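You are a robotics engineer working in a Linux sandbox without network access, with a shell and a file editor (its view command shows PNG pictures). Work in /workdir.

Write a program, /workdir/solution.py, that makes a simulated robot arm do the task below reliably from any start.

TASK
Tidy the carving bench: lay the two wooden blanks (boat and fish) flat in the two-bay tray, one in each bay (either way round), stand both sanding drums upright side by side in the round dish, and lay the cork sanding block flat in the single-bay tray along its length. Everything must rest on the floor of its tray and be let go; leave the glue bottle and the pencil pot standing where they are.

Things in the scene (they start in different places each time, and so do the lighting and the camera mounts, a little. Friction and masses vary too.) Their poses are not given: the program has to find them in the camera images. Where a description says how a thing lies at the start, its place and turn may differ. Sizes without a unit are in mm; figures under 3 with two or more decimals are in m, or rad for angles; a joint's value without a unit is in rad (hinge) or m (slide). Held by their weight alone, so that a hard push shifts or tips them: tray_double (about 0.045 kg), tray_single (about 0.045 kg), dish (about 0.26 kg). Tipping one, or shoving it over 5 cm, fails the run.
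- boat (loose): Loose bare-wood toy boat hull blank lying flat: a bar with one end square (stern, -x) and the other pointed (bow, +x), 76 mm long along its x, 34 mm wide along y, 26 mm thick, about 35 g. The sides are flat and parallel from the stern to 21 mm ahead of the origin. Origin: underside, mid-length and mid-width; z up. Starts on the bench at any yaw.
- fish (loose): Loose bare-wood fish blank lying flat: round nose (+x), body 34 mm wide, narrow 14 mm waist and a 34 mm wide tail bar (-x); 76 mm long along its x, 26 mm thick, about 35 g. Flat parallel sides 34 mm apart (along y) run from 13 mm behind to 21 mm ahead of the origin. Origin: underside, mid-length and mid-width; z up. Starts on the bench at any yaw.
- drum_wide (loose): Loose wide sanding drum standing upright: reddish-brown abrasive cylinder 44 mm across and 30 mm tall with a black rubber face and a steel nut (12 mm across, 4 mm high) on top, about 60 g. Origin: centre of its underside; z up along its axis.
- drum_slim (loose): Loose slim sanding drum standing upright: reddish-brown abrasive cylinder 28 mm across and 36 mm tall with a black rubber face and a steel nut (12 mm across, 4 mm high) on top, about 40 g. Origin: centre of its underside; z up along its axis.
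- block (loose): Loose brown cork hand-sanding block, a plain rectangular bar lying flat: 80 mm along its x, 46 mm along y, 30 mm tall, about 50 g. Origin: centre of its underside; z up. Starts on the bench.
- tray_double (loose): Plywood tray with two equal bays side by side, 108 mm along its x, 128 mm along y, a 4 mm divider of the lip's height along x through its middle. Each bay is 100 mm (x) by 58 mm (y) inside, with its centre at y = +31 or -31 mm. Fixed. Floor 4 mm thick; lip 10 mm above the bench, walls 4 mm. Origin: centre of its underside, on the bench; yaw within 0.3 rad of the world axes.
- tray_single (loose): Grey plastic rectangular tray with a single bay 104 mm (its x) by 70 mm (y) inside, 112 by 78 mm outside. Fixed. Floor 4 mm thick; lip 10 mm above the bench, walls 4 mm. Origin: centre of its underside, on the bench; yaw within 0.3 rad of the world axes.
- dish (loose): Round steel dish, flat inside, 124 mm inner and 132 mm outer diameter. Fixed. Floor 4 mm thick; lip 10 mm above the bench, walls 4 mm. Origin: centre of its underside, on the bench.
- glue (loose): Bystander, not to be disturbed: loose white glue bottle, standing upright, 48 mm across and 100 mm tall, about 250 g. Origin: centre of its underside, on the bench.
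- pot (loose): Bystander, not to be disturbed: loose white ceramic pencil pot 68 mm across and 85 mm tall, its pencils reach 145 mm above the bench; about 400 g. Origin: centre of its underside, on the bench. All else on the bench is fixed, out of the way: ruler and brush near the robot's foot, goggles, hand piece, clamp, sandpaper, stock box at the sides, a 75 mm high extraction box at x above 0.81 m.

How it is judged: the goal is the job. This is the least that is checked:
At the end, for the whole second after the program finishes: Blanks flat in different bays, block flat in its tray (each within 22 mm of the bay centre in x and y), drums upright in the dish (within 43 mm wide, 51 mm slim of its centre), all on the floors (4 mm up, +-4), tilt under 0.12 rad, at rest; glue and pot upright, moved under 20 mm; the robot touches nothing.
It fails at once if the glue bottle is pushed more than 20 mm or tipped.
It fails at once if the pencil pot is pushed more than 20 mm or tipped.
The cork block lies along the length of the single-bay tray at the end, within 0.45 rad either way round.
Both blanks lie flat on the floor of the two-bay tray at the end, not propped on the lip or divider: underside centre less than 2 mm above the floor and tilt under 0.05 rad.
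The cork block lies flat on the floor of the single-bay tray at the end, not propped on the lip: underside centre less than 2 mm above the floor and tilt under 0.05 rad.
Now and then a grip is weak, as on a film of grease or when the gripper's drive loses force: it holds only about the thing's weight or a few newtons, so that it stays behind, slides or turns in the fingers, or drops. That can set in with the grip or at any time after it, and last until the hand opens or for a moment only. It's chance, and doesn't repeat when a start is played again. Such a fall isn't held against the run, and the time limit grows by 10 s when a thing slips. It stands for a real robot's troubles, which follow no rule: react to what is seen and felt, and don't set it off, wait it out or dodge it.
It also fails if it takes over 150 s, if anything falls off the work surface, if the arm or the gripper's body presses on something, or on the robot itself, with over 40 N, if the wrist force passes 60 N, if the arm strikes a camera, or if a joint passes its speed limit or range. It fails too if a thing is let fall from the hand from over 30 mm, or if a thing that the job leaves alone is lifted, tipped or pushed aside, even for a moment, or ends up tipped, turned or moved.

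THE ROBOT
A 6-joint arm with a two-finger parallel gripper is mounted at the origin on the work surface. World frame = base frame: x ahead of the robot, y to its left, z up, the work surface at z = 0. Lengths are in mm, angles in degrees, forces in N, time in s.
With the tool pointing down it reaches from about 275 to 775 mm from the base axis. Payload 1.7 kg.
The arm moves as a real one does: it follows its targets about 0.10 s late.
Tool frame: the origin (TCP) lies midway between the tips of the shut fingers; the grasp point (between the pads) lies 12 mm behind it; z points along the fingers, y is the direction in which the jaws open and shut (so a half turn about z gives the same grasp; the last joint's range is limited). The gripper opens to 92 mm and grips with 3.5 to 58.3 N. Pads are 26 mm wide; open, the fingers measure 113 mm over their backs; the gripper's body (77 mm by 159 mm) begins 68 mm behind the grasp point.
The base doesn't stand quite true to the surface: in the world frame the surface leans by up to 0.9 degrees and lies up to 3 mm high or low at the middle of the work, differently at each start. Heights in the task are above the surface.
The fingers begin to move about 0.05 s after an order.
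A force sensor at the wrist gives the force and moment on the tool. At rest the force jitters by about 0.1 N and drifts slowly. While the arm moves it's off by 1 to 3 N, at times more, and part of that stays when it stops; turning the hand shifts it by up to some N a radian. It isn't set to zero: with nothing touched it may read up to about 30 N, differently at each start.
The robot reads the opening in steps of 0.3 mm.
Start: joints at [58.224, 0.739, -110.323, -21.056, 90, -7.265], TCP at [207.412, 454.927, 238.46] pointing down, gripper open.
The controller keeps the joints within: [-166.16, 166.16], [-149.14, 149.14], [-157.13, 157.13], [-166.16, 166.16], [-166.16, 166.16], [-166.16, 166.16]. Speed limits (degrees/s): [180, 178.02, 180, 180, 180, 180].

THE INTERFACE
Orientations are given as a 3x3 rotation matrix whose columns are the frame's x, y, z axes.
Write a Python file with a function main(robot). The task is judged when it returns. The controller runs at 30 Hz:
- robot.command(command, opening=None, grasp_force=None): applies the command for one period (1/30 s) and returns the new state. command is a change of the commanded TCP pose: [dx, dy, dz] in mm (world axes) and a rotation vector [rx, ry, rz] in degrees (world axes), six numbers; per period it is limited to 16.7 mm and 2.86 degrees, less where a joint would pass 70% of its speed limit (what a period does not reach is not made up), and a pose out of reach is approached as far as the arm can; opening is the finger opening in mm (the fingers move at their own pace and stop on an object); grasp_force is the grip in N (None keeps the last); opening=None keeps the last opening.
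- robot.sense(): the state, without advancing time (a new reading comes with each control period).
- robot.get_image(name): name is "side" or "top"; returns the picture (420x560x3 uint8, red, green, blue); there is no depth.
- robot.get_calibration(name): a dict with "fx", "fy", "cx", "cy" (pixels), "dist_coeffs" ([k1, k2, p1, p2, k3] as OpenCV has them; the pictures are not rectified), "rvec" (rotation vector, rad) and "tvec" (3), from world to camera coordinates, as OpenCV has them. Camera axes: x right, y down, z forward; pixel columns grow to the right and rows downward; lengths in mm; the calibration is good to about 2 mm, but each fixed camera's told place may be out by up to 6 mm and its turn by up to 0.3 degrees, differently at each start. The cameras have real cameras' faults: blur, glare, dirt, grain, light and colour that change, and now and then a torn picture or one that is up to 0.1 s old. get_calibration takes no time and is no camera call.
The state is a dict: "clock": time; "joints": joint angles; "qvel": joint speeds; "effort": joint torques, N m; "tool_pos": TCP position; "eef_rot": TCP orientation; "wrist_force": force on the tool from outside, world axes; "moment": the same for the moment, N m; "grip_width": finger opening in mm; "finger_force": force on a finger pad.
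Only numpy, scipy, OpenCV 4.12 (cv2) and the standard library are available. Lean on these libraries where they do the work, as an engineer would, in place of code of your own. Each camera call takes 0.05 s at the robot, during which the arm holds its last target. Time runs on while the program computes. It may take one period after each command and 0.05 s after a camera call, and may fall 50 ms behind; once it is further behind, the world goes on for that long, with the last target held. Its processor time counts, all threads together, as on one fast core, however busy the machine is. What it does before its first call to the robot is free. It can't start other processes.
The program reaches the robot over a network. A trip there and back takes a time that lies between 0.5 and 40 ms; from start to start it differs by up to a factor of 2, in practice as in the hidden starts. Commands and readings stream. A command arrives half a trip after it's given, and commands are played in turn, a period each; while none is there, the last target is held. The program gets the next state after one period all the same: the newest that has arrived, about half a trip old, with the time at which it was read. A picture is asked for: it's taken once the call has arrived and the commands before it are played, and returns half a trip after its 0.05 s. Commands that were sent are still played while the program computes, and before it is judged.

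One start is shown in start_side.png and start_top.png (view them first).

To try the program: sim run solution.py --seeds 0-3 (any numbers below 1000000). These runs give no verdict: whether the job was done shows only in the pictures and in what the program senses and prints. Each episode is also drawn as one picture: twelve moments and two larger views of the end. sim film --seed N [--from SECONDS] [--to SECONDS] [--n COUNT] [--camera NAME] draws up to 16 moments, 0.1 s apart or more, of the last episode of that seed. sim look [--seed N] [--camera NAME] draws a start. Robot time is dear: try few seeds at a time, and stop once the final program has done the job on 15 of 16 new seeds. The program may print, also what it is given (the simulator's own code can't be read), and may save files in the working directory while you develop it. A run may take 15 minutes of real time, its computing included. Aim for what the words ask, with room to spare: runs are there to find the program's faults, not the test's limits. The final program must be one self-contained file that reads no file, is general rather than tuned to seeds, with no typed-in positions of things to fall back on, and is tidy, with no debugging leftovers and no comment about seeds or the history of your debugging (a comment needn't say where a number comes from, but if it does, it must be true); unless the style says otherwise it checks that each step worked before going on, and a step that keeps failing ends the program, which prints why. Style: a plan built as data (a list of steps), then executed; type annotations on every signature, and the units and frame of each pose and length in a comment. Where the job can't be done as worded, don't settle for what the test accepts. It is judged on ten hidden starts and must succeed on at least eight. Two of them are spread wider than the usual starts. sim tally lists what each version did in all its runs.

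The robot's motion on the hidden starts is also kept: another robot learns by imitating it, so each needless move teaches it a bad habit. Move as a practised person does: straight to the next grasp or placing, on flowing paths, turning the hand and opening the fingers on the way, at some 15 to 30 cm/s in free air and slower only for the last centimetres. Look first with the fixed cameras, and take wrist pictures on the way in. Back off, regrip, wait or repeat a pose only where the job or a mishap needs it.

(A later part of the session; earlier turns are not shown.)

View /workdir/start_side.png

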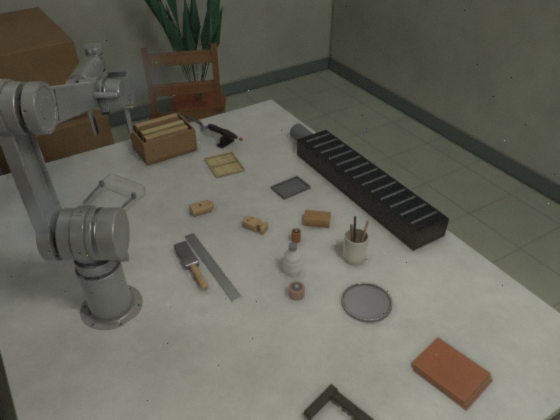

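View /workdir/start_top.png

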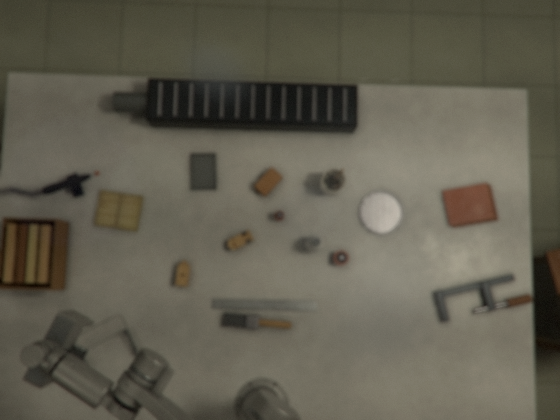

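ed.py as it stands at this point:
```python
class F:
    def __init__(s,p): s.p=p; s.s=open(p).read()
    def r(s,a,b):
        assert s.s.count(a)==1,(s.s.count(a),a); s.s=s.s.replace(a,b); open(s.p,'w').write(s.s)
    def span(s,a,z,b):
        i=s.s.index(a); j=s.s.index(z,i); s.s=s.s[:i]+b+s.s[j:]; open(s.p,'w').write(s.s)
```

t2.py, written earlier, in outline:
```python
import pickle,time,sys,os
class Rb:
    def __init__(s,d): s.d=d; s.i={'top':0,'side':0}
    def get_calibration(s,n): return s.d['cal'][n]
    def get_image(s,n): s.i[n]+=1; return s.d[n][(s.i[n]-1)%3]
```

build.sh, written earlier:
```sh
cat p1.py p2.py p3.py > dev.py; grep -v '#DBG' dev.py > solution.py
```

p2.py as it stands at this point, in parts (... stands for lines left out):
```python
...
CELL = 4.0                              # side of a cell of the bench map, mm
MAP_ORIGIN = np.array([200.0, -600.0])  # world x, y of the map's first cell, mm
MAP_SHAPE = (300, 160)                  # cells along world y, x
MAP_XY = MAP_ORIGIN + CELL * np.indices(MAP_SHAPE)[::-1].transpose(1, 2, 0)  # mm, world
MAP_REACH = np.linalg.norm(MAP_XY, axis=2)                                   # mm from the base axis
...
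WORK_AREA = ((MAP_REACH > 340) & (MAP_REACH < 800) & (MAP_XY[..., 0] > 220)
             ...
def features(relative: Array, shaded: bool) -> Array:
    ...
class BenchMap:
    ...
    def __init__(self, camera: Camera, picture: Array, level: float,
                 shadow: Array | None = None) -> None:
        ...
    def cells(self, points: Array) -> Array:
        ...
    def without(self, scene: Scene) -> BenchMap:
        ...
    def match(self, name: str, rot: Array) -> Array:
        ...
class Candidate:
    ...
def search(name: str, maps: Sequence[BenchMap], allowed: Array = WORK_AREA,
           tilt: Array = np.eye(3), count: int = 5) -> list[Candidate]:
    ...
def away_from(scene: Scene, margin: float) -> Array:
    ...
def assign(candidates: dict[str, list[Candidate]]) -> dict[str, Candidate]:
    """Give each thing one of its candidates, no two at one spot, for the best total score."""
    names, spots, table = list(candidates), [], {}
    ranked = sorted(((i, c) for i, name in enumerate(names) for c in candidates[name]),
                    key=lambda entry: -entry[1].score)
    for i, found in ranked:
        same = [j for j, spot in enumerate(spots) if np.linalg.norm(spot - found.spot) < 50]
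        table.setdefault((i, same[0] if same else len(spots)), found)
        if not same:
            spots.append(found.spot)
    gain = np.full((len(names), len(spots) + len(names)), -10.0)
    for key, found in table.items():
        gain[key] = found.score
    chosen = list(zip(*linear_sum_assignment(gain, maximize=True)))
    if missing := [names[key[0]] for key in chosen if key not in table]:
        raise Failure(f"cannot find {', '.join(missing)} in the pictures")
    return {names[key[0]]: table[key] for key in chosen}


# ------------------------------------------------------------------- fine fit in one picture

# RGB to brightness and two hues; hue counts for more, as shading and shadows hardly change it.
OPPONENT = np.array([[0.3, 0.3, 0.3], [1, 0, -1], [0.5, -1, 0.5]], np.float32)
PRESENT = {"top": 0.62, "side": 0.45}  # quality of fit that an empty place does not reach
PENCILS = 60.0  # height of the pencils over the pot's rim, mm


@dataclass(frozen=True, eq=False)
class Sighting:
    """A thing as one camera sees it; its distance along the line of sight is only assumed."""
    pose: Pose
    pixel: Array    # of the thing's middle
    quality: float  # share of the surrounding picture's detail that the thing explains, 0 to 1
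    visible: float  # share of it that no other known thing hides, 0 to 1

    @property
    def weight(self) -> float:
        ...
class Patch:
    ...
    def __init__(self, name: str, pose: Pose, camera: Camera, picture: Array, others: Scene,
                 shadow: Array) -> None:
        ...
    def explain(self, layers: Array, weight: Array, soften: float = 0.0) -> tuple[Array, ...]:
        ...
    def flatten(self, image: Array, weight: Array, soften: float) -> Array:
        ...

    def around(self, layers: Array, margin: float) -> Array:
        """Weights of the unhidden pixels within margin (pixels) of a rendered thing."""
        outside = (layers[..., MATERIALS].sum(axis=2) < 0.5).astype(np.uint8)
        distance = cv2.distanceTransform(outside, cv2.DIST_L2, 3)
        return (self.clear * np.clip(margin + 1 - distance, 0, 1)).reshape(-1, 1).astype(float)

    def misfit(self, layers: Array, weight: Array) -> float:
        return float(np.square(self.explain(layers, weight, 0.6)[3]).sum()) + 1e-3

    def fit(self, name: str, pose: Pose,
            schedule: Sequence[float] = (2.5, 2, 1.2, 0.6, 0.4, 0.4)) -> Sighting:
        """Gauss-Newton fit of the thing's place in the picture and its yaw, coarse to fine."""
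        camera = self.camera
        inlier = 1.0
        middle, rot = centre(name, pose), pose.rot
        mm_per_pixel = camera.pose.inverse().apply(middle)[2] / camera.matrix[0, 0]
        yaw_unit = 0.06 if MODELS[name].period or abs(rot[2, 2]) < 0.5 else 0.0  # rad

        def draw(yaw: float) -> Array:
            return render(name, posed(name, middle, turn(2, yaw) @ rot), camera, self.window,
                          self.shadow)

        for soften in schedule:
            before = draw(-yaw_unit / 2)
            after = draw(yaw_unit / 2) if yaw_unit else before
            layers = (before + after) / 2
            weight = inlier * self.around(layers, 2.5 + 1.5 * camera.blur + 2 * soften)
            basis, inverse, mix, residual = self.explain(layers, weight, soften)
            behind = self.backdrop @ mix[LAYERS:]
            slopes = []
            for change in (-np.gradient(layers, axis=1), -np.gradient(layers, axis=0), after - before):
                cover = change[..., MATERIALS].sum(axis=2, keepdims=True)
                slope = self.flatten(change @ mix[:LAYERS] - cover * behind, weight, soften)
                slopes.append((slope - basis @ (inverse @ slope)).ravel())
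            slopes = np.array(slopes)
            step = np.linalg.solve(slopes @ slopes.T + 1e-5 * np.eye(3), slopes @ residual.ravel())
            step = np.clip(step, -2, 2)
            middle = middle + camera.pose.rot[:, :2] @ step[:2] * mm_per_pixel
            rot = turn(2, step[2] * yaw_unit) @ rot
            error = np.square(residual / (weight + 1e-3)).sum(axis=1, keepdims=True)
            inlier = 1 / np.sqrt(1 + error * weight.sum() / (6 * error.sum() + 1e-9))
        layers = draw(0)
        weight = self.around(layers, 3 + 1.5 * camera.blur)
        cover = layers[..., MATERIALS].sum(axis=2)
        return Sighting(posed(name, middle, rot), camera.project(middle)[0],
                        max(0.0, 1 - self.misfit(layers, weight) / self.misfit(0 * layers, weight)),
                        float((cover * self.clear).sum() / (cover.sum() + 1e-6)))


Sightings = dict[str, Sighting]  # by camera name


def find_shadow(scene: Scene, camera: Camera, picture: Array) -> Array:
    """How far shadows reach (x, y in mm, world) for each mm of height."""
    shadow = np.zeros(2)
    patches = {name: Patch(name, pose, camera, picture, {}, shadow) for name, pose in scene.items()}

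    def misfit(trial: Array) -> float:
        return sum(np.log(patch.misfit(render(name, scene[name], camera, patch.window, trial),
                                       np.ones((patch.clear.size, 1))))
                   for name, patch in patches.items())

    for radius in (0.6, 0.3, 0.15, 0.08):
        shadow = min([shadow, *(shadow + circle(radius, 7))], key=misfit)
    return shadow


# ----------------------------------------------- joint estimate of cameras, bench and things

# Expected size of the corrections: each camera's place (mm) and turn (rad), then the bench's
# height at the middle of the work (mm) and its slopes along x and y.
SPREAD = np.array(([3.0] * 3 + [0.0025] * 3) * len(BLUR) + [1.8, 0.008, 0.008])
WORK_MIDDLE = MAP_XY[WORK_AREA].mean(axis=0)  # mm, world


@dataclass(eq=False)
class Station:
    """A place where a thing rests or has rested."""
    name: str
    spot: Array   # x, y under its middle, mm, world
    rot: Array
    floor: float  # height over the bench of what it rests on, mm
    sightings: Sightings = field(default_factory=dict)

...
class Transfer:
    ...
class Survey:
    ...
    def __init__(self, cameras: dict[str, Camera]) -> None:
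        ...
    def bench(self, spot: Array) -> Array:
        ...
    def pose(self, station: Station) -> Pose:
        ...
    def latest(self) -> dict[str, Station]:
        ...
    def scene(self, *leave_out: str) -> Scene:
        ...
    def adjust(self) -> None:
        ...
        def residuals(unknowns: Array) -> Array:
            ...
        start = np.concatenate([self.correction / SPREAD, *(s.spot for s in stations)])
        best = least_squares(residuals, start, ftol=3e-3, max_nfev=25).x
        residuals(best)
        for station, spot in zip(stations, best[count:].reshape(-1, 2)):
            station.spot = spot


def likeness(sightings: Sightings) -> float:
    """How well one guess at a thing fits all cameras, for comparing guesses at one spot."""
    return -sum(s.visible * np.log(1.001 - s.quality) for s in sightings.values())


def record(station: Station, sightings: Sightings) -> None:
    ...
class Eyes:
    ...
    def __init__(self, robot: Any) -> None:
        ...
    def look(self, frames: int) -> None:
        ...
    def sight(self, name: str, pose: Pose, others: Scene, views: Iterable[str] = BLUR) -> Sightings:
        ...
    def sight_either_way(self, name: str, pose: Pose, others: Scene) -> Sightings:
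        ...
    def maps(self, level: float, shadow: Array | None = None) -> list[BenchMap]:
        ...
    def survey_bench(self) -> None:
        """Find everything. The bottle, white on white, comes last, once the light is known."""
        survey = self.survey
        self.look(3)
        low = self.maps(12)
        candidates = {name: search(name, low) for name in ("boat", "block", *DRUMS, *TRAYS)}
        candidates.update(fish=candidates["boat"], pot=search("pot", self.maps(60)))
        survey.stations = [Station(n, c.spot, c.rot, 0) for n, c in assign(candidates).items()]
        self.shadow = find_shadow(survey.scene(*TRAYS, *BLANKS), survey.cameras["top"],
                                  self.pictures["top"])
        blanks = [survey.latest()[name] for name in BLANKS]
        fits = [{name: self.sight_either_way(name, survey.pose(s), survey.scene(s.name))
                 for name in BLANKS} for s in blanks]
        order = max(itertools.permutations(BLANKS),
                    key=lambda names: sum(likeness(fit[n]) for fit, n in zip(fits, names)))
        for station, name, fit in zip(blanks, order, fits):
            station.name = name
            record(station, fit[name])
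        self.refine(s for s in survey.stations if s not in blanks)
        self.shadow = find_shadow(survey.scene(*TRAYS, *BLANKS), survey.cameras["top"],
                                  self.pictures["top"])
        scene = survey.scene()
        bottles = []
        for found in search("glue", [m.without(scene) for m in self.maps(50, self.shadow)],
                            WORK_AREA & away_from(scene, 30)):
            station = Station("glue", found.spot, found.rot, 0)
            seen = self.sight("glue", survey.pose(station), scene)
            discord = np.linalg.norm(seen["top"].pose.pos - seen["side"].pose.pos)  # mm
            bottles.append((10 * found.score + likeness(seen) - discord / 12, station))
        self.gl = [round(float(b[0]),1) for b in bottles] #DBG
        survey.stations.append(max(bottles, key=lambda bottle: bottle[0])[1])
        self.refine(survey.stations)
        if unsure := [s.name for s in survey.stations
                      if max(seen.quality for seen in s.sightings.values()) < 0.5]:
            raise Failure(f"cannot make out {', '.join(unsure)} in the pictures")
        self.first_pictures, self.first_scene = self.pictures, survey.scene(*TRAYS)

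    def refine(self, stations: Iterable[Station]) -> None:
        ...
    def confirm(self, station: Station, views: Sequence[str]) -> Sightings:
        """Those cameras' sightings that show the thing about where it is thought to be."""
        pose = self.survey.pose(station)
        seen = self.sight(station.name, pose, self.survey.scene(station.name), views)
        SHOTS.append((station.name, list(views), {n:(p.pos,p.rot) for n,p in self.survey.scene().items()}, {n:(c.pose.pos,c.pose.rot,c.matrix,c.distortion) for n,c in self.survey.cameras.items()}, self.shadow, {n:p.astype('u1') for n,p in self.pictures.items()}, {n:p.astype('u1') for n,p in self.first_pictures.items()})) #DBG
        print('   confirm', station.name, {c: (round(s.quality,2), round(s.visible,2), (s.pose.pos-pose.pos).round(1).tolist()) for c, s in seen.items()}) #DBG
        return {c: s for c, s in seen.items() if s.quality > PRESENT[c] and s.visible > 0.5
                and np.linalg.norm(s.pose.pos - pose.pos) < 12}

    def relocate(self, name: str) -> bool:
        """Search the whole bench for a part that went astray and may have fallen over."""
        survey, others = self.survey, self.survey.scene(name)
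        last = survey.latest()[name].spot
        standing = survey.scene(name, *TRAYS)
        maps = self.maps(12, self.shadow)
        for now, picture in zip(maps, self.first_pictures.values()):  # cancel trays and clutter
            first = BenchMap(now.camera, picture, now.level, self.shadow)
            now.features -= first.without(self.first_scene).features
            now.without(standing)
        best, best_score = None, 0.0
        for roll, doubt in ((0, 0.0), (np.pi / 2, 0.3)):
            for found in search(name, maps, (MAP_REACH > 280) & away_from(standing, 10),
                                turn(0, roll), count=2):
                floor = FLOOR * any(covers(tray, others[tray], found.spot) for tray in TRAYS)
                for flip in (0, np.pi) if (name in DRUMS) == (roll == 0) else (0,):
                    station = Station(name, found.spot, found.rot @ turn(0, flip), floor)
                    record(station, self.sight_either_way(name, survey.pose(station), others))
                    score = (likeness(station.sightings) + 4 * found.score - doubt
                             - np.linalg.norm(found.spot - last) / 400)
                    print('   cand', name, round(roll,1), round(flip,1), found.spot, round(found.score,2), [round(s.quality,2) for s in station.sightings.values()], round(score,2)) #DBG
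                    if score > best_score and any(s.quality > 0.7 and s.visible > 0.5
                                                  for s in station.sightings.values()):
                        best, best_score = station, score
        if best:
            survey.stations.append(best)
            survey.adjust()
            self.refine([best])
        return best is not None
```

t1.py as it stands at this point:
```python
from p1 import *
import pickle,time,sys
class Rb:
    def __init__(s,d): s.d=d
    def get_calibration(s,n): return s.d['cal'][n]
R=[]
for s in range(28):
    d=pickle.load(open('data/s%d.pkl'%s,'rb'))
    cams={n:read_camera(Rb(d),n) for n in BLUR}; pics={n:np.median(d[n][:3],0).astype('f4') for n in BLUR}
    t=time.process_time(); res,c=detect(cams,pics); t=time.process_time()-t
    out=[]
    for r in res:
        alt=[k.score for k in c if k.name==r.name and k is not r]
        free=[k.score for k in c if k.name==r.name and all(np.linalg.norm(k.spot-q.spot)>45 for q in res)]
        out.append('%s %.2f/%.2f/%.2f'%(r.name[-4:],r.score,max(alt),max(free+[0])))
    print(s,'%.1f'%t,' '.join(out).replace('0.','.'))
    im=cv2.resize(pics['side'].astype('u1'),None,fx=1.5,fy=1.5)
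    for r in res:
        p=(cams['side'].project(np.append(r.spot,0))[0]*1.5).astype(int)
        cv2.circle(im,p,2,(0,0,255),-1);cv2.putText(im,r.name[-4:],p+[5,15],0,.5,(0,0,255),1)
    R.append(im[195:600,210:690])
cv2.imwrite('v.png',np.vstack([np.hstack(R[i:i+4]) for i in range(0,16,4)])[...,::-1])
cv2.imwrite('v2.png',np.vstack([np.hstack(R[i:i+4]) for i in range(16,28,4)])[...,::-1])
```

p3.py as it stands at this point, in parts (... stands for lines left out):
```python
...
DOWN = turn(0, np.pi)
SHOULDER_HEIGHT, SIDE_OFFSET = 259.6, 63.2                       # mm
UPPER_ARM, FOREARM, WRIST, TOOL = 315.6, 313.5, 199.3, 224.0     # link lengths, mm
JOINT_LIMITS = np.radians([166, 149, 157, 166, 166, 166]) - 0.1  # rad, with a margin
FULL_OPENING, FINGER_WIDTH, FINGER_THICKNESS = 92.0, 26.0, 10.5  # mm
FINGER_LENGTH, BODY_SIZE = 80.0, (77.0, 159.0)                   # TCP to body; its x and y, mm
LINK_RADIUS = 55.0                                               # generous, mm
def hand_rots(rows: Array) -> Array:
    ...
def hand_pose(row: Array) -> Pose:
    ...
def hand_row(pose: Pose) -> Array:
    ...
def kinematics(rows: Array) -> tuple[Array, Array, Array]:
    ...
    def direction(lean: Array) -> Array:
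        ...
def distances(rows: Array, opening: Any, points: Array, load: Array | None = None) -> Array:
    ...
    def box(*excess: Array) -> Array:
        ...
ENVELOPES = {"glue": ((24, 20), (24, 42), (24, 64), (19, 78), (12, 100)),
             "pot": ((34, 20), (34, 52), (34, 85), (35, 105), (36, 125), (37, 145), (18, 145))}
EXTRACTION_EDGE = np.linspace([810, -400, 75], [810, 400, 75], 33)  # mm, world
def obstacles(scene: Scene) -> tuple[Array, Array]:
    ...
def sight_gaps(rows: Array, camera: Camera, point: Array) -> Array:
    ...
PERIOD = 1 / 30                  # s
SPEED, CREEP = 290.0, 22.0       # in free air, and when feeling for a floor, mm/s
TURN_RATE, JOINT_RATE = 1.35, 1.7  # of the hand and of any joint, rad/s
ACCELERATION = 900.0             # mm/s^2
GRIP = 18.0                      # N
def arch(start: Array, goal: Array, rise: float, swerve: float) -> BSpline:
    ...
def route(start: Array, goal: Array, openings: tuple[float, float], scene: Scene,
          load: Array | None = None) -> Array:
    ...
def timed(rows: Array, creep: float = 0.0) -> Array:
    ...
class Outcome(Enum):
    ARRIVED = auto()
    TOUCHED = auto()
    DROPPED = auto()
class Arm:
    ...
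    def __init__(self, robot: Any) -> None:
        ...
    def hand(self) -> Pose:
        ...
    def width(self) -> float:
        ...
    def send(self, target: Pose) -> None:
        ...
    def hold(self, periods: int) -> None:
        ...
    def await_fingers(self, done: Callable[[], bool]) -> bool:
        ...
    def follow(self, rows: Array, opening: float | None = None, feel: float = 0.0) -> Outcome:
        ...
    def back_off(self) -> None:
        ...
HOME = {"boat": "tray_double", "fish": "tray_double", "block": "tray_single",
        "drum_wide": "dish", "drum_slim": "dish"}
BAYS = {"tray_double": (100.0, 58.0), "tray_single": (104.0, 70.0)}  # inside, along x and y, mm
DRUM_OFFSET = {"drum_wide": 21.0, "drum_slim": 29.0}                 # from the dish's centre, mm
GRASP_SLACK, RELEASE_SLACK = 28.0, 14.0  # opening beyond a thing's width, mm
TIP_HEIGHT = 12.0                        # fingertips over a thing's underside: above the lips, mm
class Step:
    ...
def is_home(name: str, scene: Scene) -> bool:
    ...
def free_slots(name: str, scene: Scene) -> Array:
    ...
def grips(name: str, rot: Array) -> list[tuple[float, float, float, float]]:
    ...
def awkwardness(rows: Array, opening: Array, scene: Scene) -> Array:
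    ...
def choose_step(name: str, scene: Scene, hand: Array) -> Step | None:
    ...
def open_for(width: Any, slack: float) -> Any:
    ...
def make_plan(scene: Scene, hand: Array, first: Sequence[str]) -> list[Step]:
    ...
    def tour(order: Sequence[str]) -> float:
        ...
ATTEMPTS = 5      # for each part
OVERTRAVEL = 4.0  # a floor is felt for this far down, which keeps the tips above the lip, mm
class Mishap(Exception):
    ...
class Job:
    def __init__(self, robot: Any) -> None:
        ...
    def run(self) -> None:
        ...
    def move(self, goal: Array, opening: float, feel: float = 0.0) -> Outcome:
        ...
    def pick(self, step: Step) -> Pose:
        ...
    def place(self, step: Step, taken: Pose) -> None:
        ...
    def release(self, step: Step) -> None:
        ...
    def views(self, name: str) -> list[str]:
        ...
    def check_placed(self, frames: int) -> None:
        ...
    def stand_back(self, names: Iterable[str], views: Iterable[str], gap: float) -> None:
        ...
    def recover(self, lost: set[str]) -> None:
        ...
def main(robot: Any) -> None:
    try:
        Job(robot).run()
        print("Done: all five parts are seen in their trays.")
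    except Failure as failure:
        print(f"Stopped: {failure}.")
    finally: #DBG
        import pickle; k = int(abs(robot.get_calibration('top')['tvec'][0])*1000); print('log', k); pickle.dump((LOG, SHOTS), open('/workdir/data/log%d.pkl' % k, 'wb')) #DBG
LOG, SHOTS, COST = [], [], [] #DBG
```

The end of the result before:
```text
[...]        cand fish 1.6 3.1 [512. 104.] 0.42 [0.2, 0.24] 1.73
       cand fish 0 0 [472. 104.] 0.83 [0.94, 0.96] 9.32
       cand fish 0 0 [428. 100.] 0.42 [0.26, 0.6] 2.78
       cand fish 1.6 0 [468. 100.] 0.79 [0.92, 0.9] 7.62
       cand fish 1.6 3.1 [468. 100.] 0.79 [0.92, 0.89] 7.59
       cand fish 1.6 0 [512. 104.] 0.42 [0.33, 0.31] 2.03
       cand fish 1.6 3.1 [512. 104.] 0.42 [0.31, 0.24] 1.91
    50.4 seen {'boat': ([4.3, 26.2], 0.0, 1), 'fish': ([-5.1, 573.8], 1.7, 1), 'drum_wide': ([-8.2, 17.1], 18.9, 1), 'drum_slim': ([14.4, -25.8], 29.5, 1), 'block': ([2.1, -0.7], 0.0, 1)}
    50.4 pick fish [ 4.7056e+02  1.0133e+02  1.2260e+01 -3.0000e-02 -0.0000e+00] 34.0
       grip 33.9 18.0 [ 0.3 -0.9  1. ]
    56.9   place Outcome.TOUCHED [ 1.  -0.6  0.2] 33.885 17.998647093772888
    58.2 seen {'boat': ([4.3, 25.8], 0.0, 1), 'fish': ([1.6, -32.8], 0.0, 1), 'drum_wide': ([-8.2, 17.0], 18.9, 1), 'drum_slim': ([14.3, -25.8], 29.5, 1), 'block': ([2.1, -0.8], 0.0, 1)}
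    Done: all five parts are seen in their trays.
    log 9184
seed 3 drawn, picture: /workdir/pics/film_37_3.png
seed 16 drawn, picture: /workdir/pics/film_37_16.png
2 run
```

```bash
cd /workdir; sim film --seed 3 --from 46 --to 70 --n 16; python3 - <<'E'
import pickle,cv2,numpy as np
S=pickle.load(open('data/log4523.pkl','rb'))[1]
print([(i,r[0],r[1]) for i,r in enumerate(S)])
U=[]
for r in S:
    if not U or (U[-1]['top']!=r[5]['top']).any(): U.append(r[5])
R=[np.hstack([p['top'][150:300,80:420],p['side'][150:300,150:420]]) for p in U[-5:]]
cv2.imwrite('v.png',cv2.resize(np.vstack(R)[...,::-1],None,fx=2.6,fy=2.6,interpolation=cv2.INTER_CUBIC))
E
```

View /workdir/v.png

```text
picture: /workdir/pics/part_0_3.png
[(0, 'block', ['side']), (1, 'drum_wide', ['top', 'side']), (2, 'drum_slim', ['top', 'side']), (3, 'block', ['top']), (4, 'boat', ['top', 'side']), (5, 'tray_double', ['top', 'side']), (6, 'fish', ['top', 'side']), (7, 'fish', ['top']), (8, 'boat', ['side']), (9, 'boat', ['top', 'side']), (10, 'boat', ['side'])]
```

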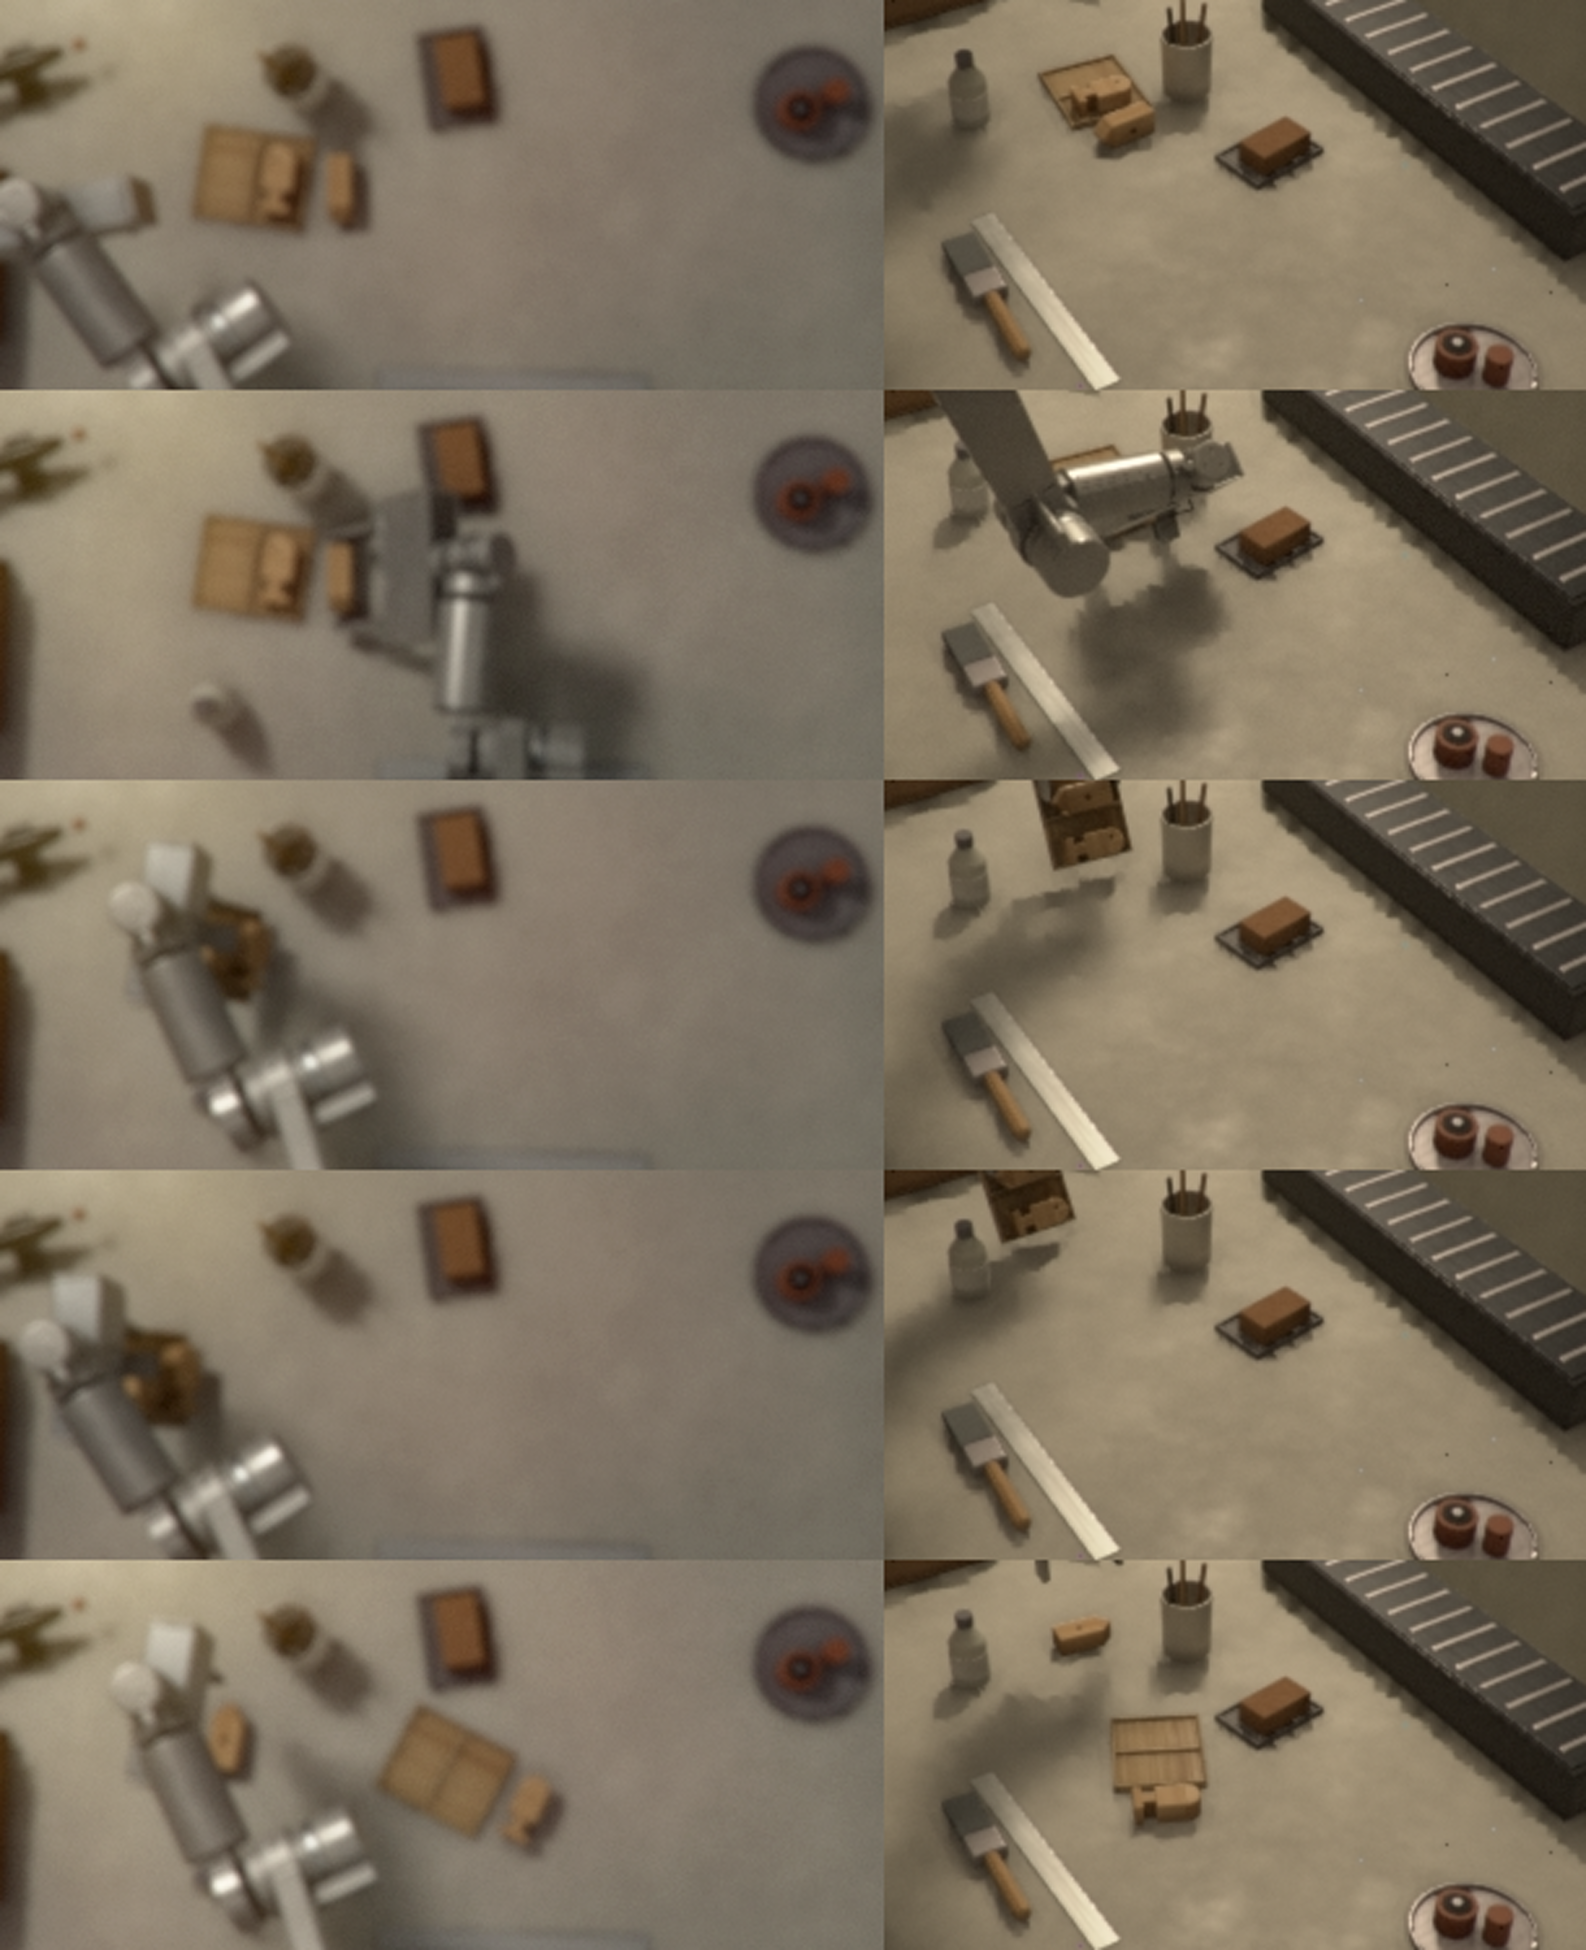

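```bash
cd /workdir; python3 - <<'E'
from ed import F
f=F('p2.py')
f.r('''    visible: float  # share of it that no other known thing hides, 0 to 1
''','''    visible: float  # share of it that no other known thing hides, 0 to 1
    plain: float    # quality if it were of one material all over
    marked: float   # quality with its marks (hole, eye, rubber face) in their expected colours
''')
f.span("    def misfit(","    def fit(",'''    def misfit(self, layers: Array, weight: Array, marks: Array | None = None) -> float:
        """Squared error left by the best mix; marks is a picture that is added to it as it is."""
        basis, inverse, _, residual = self.explain(layers, weight, 0.6)
        if marks is not None:
            fixed = self.flatten(marks, weight, 0.6)
            residual = residual - fixed + basis @ (inverse @ fixed)
        return float(np.square(residual).sum()) + 1e-3

    def judge(self, name: str, pose: Pose) -> Sighting:
        """How well a thing at a pose explains the picture."""
        layers = render(name, pose, self.camera, self.window, self.shadow)
        weight = self.around(layers, 3 + 1.5 * self.camera.blur)
        cover = layers[..., MATERIALS].sum(axis=2)
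        merged = np.dstack([cover, 0 * cover, 0 * cover, layers[..., SLOPE:]])
        colours = np.array(MODELS[name].colours)
        marks = layers[..., :len(colours)] @ (colours - colours[0]) @ OPPONENT.T
        errors = np.array([self.misfit(layers, weight), self.misfit(merged, weight),
                           self.misfit(merged, weight, 0.7 * marks)])  # glare fades them
        quality, plain, marked = np.maximum(1 - errors / self.misfit(0 * layers, weight), 0).tolist()
        return Sighting(pose, self.camera.project(centre(name, pose))[0], quality,
                        float((cover * self.clear).sum() / (cover.sum() + 1e-6)), plain, marked)

''')
f.span("        layers = draw(0)\n","\n\nSightings =","        return self.judge(name, posed(name, middle, rot))\n")
f.r('''def likeness(sightings: Sightings) -> float:''','''def likeness(sightings: Sightings, marked: bool = True) -> float:''')
f.r("np.log(1.001 - s.quality) for s in sightings.values())","np.log(1.001 - (s.marked if marked else s.quality))\n                for s in sightings.values())")
f.r("likeness(seen) - discord","likeness(seen, marked=False) - discord")
f.r("[round(s.quality,2) for s in station.sightings.values()]","[(round(s.quality,2),round(s.plain,2),round(s.marked,2)) for s in station.sightings.values()]")
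f.r("(round(s.quality,2), round(s.visible,2),","(round(s.quality,2), round(s.plain,2), round(s.marked,2), round(s.visible,2),")
E
sh build.sh
cat > t6.py <<'E'
import pickle,sys,io,contextlib
from dev import *
from t2 import Rb
def load(seed,log):
    e=Eyes(Rb(pickle.load(open('data/s%d.pkl'%seed,'rb'))));e.survey_bench();return e,pickle.load(open('data/log%d.pkl'%log,'rb'))[1]
def setto(e,rec,base):
    e.pictures={k:v.astype('f4') for k,v in rec[5].items()};e.survey.stations=list(base)
    for n in PARTS:
        p=Pose(*rec[2][n]);c=centre(n,p);e.survey.stations.append(Station(n,c[:2],p.rot,4.*any(covers(t,Pose(*rec[2][t]),c[:2]) for t in TRAYS)))
def job(a):
    seed,log,items=a;o=io.StringIO()
    with contextlib.redirect_stdout(o):
        e,S=load(seed,log);base=list(e.survey.stations)
        for i,n in items:
            setto(e,S[i],base);st=e.survey.latest()[n];print('==',seed,i,n,st.spot.round());e.confirm(st,BLUR);r=e.relocate(n);s2=e.survey.latest()[n];print('  ->',r,(s2.spot-st.spot).round(1),s2.rot[:,2].round(1),'was',st.rot[:,2].round(1))
    L=o.getvalue().split('\n');out=[];c=[]
    for l in L:
        if 'cand' in l: c.append(l)
        else: out+=sorted(c,key=lambda l:-float(l.split()[-1]))[:3]+[l];c=[]
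    return '\n'.join(out)
import multiprocessing as mp
for r in mp.get_context('fork').Pool(4).map(job,[(3,4523,[(0,'drum_slim'),(4,'drum_slim'),(4,'drum_wide'),(5,'boat'),(5,'fish')]),(11,6681,[(-1,'boat'),(-1,'fish'),(-1,'block')]),(7,9149,[(-1,'boat'),(-1,'fish')]),(4,4431,[(-1,'drum_slim'),(-1,'drum_wide')]),(16,9184,[(-1,'boat'),(-1,'drum_slim')])]): print(r)
E
OPENBLAS_NUM_THREADS=1 python3 t6.py; cp data/log4523.pkl data/log4523000.pkl
```

```text
== 3 0 drum_slim [ 337. -293.]
   confirm drum_slim {'top': (0.98, 0.97, 0.97, 1.0, [0.7, 0.0, 0.1]), 'side': (0.97, 0.78, 0.86, 1.0, [-0.1, -0.3, -0.4])}
   cand drum_slim 0 0 [ 340. -292.] 0.74 [(0.98, 0.97, 0.97), (0.97, 0.77, 0.86)] 8.46
   cand drum_slim 0 3.1 [ 340. -292.] 0.74 [(0.97, 0.97, 0.97), (0.77, 0.77, 0.77)] 7.96
   cand drum_slim 1.6 0 [ 340. -292.] 0.72 [(0.95, 0.94, 0.94), (0.71, 0.71, 0.71)] 6.56
  -> True [ 0.  -0.3] [0. 0. 1.] was [0. 0. 1.]
== 3 4 drum_slim [ 627. -356.]
   confirm drum_slim {'top': (0.97, 0.97, 0.96, 0.99, [-0.3, -3.0, -0.1]), 'side': (0.95, 0.94, 0.91, 1.0, [2.4, 0.1, 1.6])}
   cand drum_slim 0 3.1 [ 628. -364.] 0.59 [(0.96, 0.96, 0.96), (0.95, 0.95, 0.95)] 8.53
   cand drum_slim 0 0 [ 628. -364.] 0.59 [(0.97, 0.97, 0.96), (0.94, 0.94, 0.9)] 7.81
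   cand drum_slim 1.6 0 [ 628. -360.] 0.65 [(0.9, 0.89, 0.89), (0.89, 0.89, 0.89)] 6.54
  -> True [ 0.2 -2.3] [ 0.  0. -1.] was [-0.  0.  1.]
== 3 4 drum_wide [ 606. -317.]
   confirm drum_wide {'top': (0.94, 0.81, 0.9, 1.0, [0.8, -4.4, 0.0]), 'side': (0.94, 0.84, 0.9, 1.0, [1.4, -1.5, -0.6])}
   cand drum_wide 0 0 [ 608. -320.] 0.7 [(0.94, 0.81, 0.89), (0.94, 0.85, 0.91)] 7.38
   cand drum_wide 0 3.1 [ 608. -320.] 0.7 [(0.84, 0.84, 0.84), (0.84, 0.84, 0.84)] 6.48
   cand drum_wide 1.6 0 [ 604. -320.] 0.73 [(0.84, 0.84, 0.84), (0.78, 0.77, 0.73)] 5.77
  -> True [ 0.9 -2.5] [0. 0. 1.] was [0. 0. 1.]
== 3 5 boat [502. 201.]
   confirm boat {'top': (0.92, 0.92, 0.92, 1.0, [1.7, -2.7, 0.1]), 'side': (0.88, 0.88, 0.88, 1.0, [2.9, -2.1, -0.2])}
   cand boat 1.6 3.1 [508. 192.] 0.69 [(0.92, 0.92, 0.92), (0.88, 0.88, 0.88)] 7.07
   cand boat 1.6 0 [508. 192.] 0.69 [(0.92, 0.92, 0.92), (0.88, 0.88, 0.88)] 6.99
   cand boat 0 0 [508. 192.] 0.67 [(0.83, 0.82, 0.82), (0.84, 0.84, 0.84)] 6.17
  -> True [ 2.1 -3.2] [ 0.1 -1.   0. ] was [ 0.1 -1.  -0. ]
== 3 5 fish [513. 271.]
   confirm fish {'top': (0.89, 0.89, 0.89, 1.0, [2.8, -3.9, 0.2]), 'side': (0.85, 0.85, 0.85, 0.94, [3.4, -1.8, 0.5])}
   cand fish 0 0 [268. 256.] 0.35 [(0.8, 0.8, 0.8), (0.68, 0.68, 0.67)] 3.49
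   cand fish 1.6 3.1 [504. 252.] 0.42 [(0.6, 0.58, 0.58), (0.55, 0.55, 0.55)] 2.9
   cand fish 1.6 0 [504. 252.] 0.42 [(0.53, 0.53, 0.53), (0.54, 0.54, 0.54)] 2.76
  -> True [-243.4  -14. ] [ 0. -0.  1.] was [-0.  0.  1.]

== 11 -1 boat [504. 110.]
   confirm boat {'top': (0.85, 0.83, 0.84, 1.0, [-2.9, -0.2, -0.3]), 'side': (0.69, 0.65, 0.67, 1.0, [-1.9, -0.2, -1.2])}
   cand boat 0 0 [516. 112.] 0.37 [(0.84, 0.82, 0.84), (0.7, 0.66, 0.68)] 4.41
   cand boat 1.6 0 [516. 108.] 0.39 [(0.8, 0.8, 0.8), (0.51, 0.51, 0.51)] 3.56
   cand boat 1.6 3.1 [516. 108.] 0.39 [(0.8, 0.8, 0.8), (0.49, 0.48, 0.48)] 3.51
  -> True [-2.8 -0.6] [0. 0. 1.] was [0. 0. 1.]
== 11 -1 fish [507. 167.]
   confirm fish {'top': (0.85, 0.81, 0.82, 1.0, [-4.7, -0.4, -0.5]), 'side': (0.86, 0.84, 0.85, 0.89, [-6.8, 1.8, -2.0])}
   cand fish 1.6 3.1 [316. 200.] 0.31 [(0.51, 0.51, 0.51), (0.2, 0.2, 0.19)] 1.36
   cand fish 1.6 3.1 [316. 152.] 0.28 [(0.41, 0.42, 0.42), (0.38, 0.38, 0.38)] 1.36
   cand fish 1.6 0 [316. 200.] 0.31 [(0.49, 0.5, 0.5), (0.19, 0.19, 0.19)] 1.34
  -> False [0. 0.] [-0.  0.  1.] was [-0.  0.  1.]
== 11 -1 block [ 432. -442.]
   confirm block {'top': (0.95, 0.95, 0.95, 1.0, [-4.2, -1.1, -0.4]), 'side': (0.81, 0.81, 0.81, 1.0, [-2.4, 1.0, -0.4])}
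   cand block 0 0 [ 436. -444.] 0.54 [(0.94, 0.94, 0.94), (0.81, 0.81, 0.81)] 6.65
   cand block 1.6 0 [ 432. -448.] 0.48 [(0.91, 0.91, 0.91), (0.41, 0.41, 0.41)] 4.6
   cand block 1.6 3.1 [ 432. -448.] 0.48 [(0.91, 0.91, 0.91), (0.41, 0.41, 0.41)] 4.6
  -> True [-3.5  0. ] [0. 0. 1.] was [-0. -0.  1.]

== 7 -1 boat [685.  71.]
   confirm boat {'top': (0.88, 0.86, 0.87, 1.0, [-1.1, 1.0, -0.1]), 'side': (0.29, 0.29, 0.29, 0.03, [-11.7, -1.9, -8.9])}
   cand boat 0 0 [256. 292.] 0.33 [(0.78, 0.78, 0.78), (0.56, 0.56, 0.55)] 2.38
   cand boat 1.6 0 [336. 268.] 0.35 [(0.63, 0.63, 0.63), (0.68, 0.68, 0.68)] 2.23
   cand boat 0 0 [336. 268.] 0.36 [(0.67, 0.64, 0.65), (0.52, 0.51, 0.52)] 2.2
  -> True [-432.9  225.4] [ 0. -0.  1.] was [0. 0. 1.]
== 7 -1 fish [705. 134.]
   confirm fish {'top': (0.87, 0.87, 0.87, 1.0, [-0.1, 2.1, 0.0]), 'side': (0.71, 0.71, 0.71, 0.31, [-3.1, 1.4, -0.4])}
   cand fish 0 0 [700. 136.] 0.51 [(0.88, 0.87, 0.87), (0.71, 0.71, 0.71)] 4.46
   cand fish 1.6 3.1 [696. 132.] 0.52 [(0.82, 0.82, 0.82), (0.65, 0.65, 0.64)] 3.85
   cand fish 1.6 0 [696. 132.] 0.52 [(0.8, 0.8, 0.8), (0.68, 0.68, 0.68)] 3.8
  -> True [-0.1  2.2] [0. 0. 1.] was [0. 0. 1.]

== 4 -1 drum_slim [639. 293.]
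   confirm drum_slim {'top': (0.96, 0.94, 0.95, 1.0, [-1.5, -1.3, -0.2]), 'side': (0.35, 0.3, 0.24, 1.0, [-0.6, -1.8, -2.1])}
   cand drum_slim 0 0 [652. 292.] 0.51 [(0.95, 0.94, 0.95), (0.24, 0.22, 0.2)] 5.2
   cand drum_slim 0 3.1 [652. 292.] 0.51 [(0.94, 0.94, 0.94), (0.21, 0.21, 0.21)] 4.97
   cand drum_slim 1.6 0 [652. 296.] 0.52 [(0.9, 0.89, 0.89), (0.55, 0.55, 0.55)] 4.79
  -> True [-1.4 -1.4] [0. 0. 1.] was [0. 0. 1.]
== 4 -1 drum_wide [588. 294.]
   confirm drum_wide {'top': (0.98, 0.89, 0.95, 1.0, [-1.2, -0.8, -0.1]), 'side': (0.45, 0.45, 0.34, 1.0, [-0.6, 9.0, 8.5])}
   cand drum_wide 0 0 [592. 292.] 0.42 [(0.98, 0.89, 0.94), (0.52, 0.51, 0.41)] 5.07
   cand drum_wide 0 3.1 [592. 292.] 0.42 [(0.91, 0.91, 0.91), (0.34, 0.34, 0.34)] 4.46
   cand drum_wide 1.6 0 [596. 288.] 0.44 [(0.92, 0.91, 0.9), (0.25, 0.25, 0.25)] 4.05
  -> True [-1.5 -0.5] [0. 0. 1.] was [0. 0. 1.]

== 16 -1 boat [ 450. -446.]
   confirm boat {'top': (0.71, 0.71, 0.71, 1.0, [4.4, -7.5, 0.4]), 'side': (0.73, 0.72, 0.73, 0.99, [1.9, -4.2, -3.0])}
   cand boat 0 0 [ 524. -296.] 0.31 [(0.76, 0.75, 0.75), (0.53, 0.52, 0.52)] 2.94
   cand boat 1.6 3.1 [ 528. -308.] 0.34 [(0.69, 0.69, 0.69), (0.57, 0.57, 0.57)] 2.67
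   cand boat 1.6 0 [ 528. -308.] 0.34 [(0.67, 0.67, 0.66), (0.58, 0.58, 0.56)] 2.59
  -> True [ 67.6 137.1] [0. 0. 1.] was [0. 0. 1.]
== 16 -1 drum_slim [ 658. -318.]
   confirm drum_slim {'top': (0.95, 0.93, 0.95, 1.0, [1.5, -5.4, 0.1]), 'side': (0.43, 0.4, 0.09, 1.0, [-0.4, 3.8, 3.5])}
   cand drum_slim 0 3.1 [ 660. -316.] 0.44 [(0.92, 0.92, 0.92), (0.45, 0.45, 0.45)] 4.85
   cand drum_slim 0 0 [ 660. -316.] 0.44 [(0.95, 0.94, 0.95), (0.43, 0.4, 0.08)] 4.79
   cand drum_slim 1.6 0 [ 660. -316.] 0.44 [(0.9, 0.87, 0.89), (0.51, 0.51, 0.51)] 4.35
  -> True [2.1 6.1] [-0. -0. -1.] was [0. 0. 1.]
```

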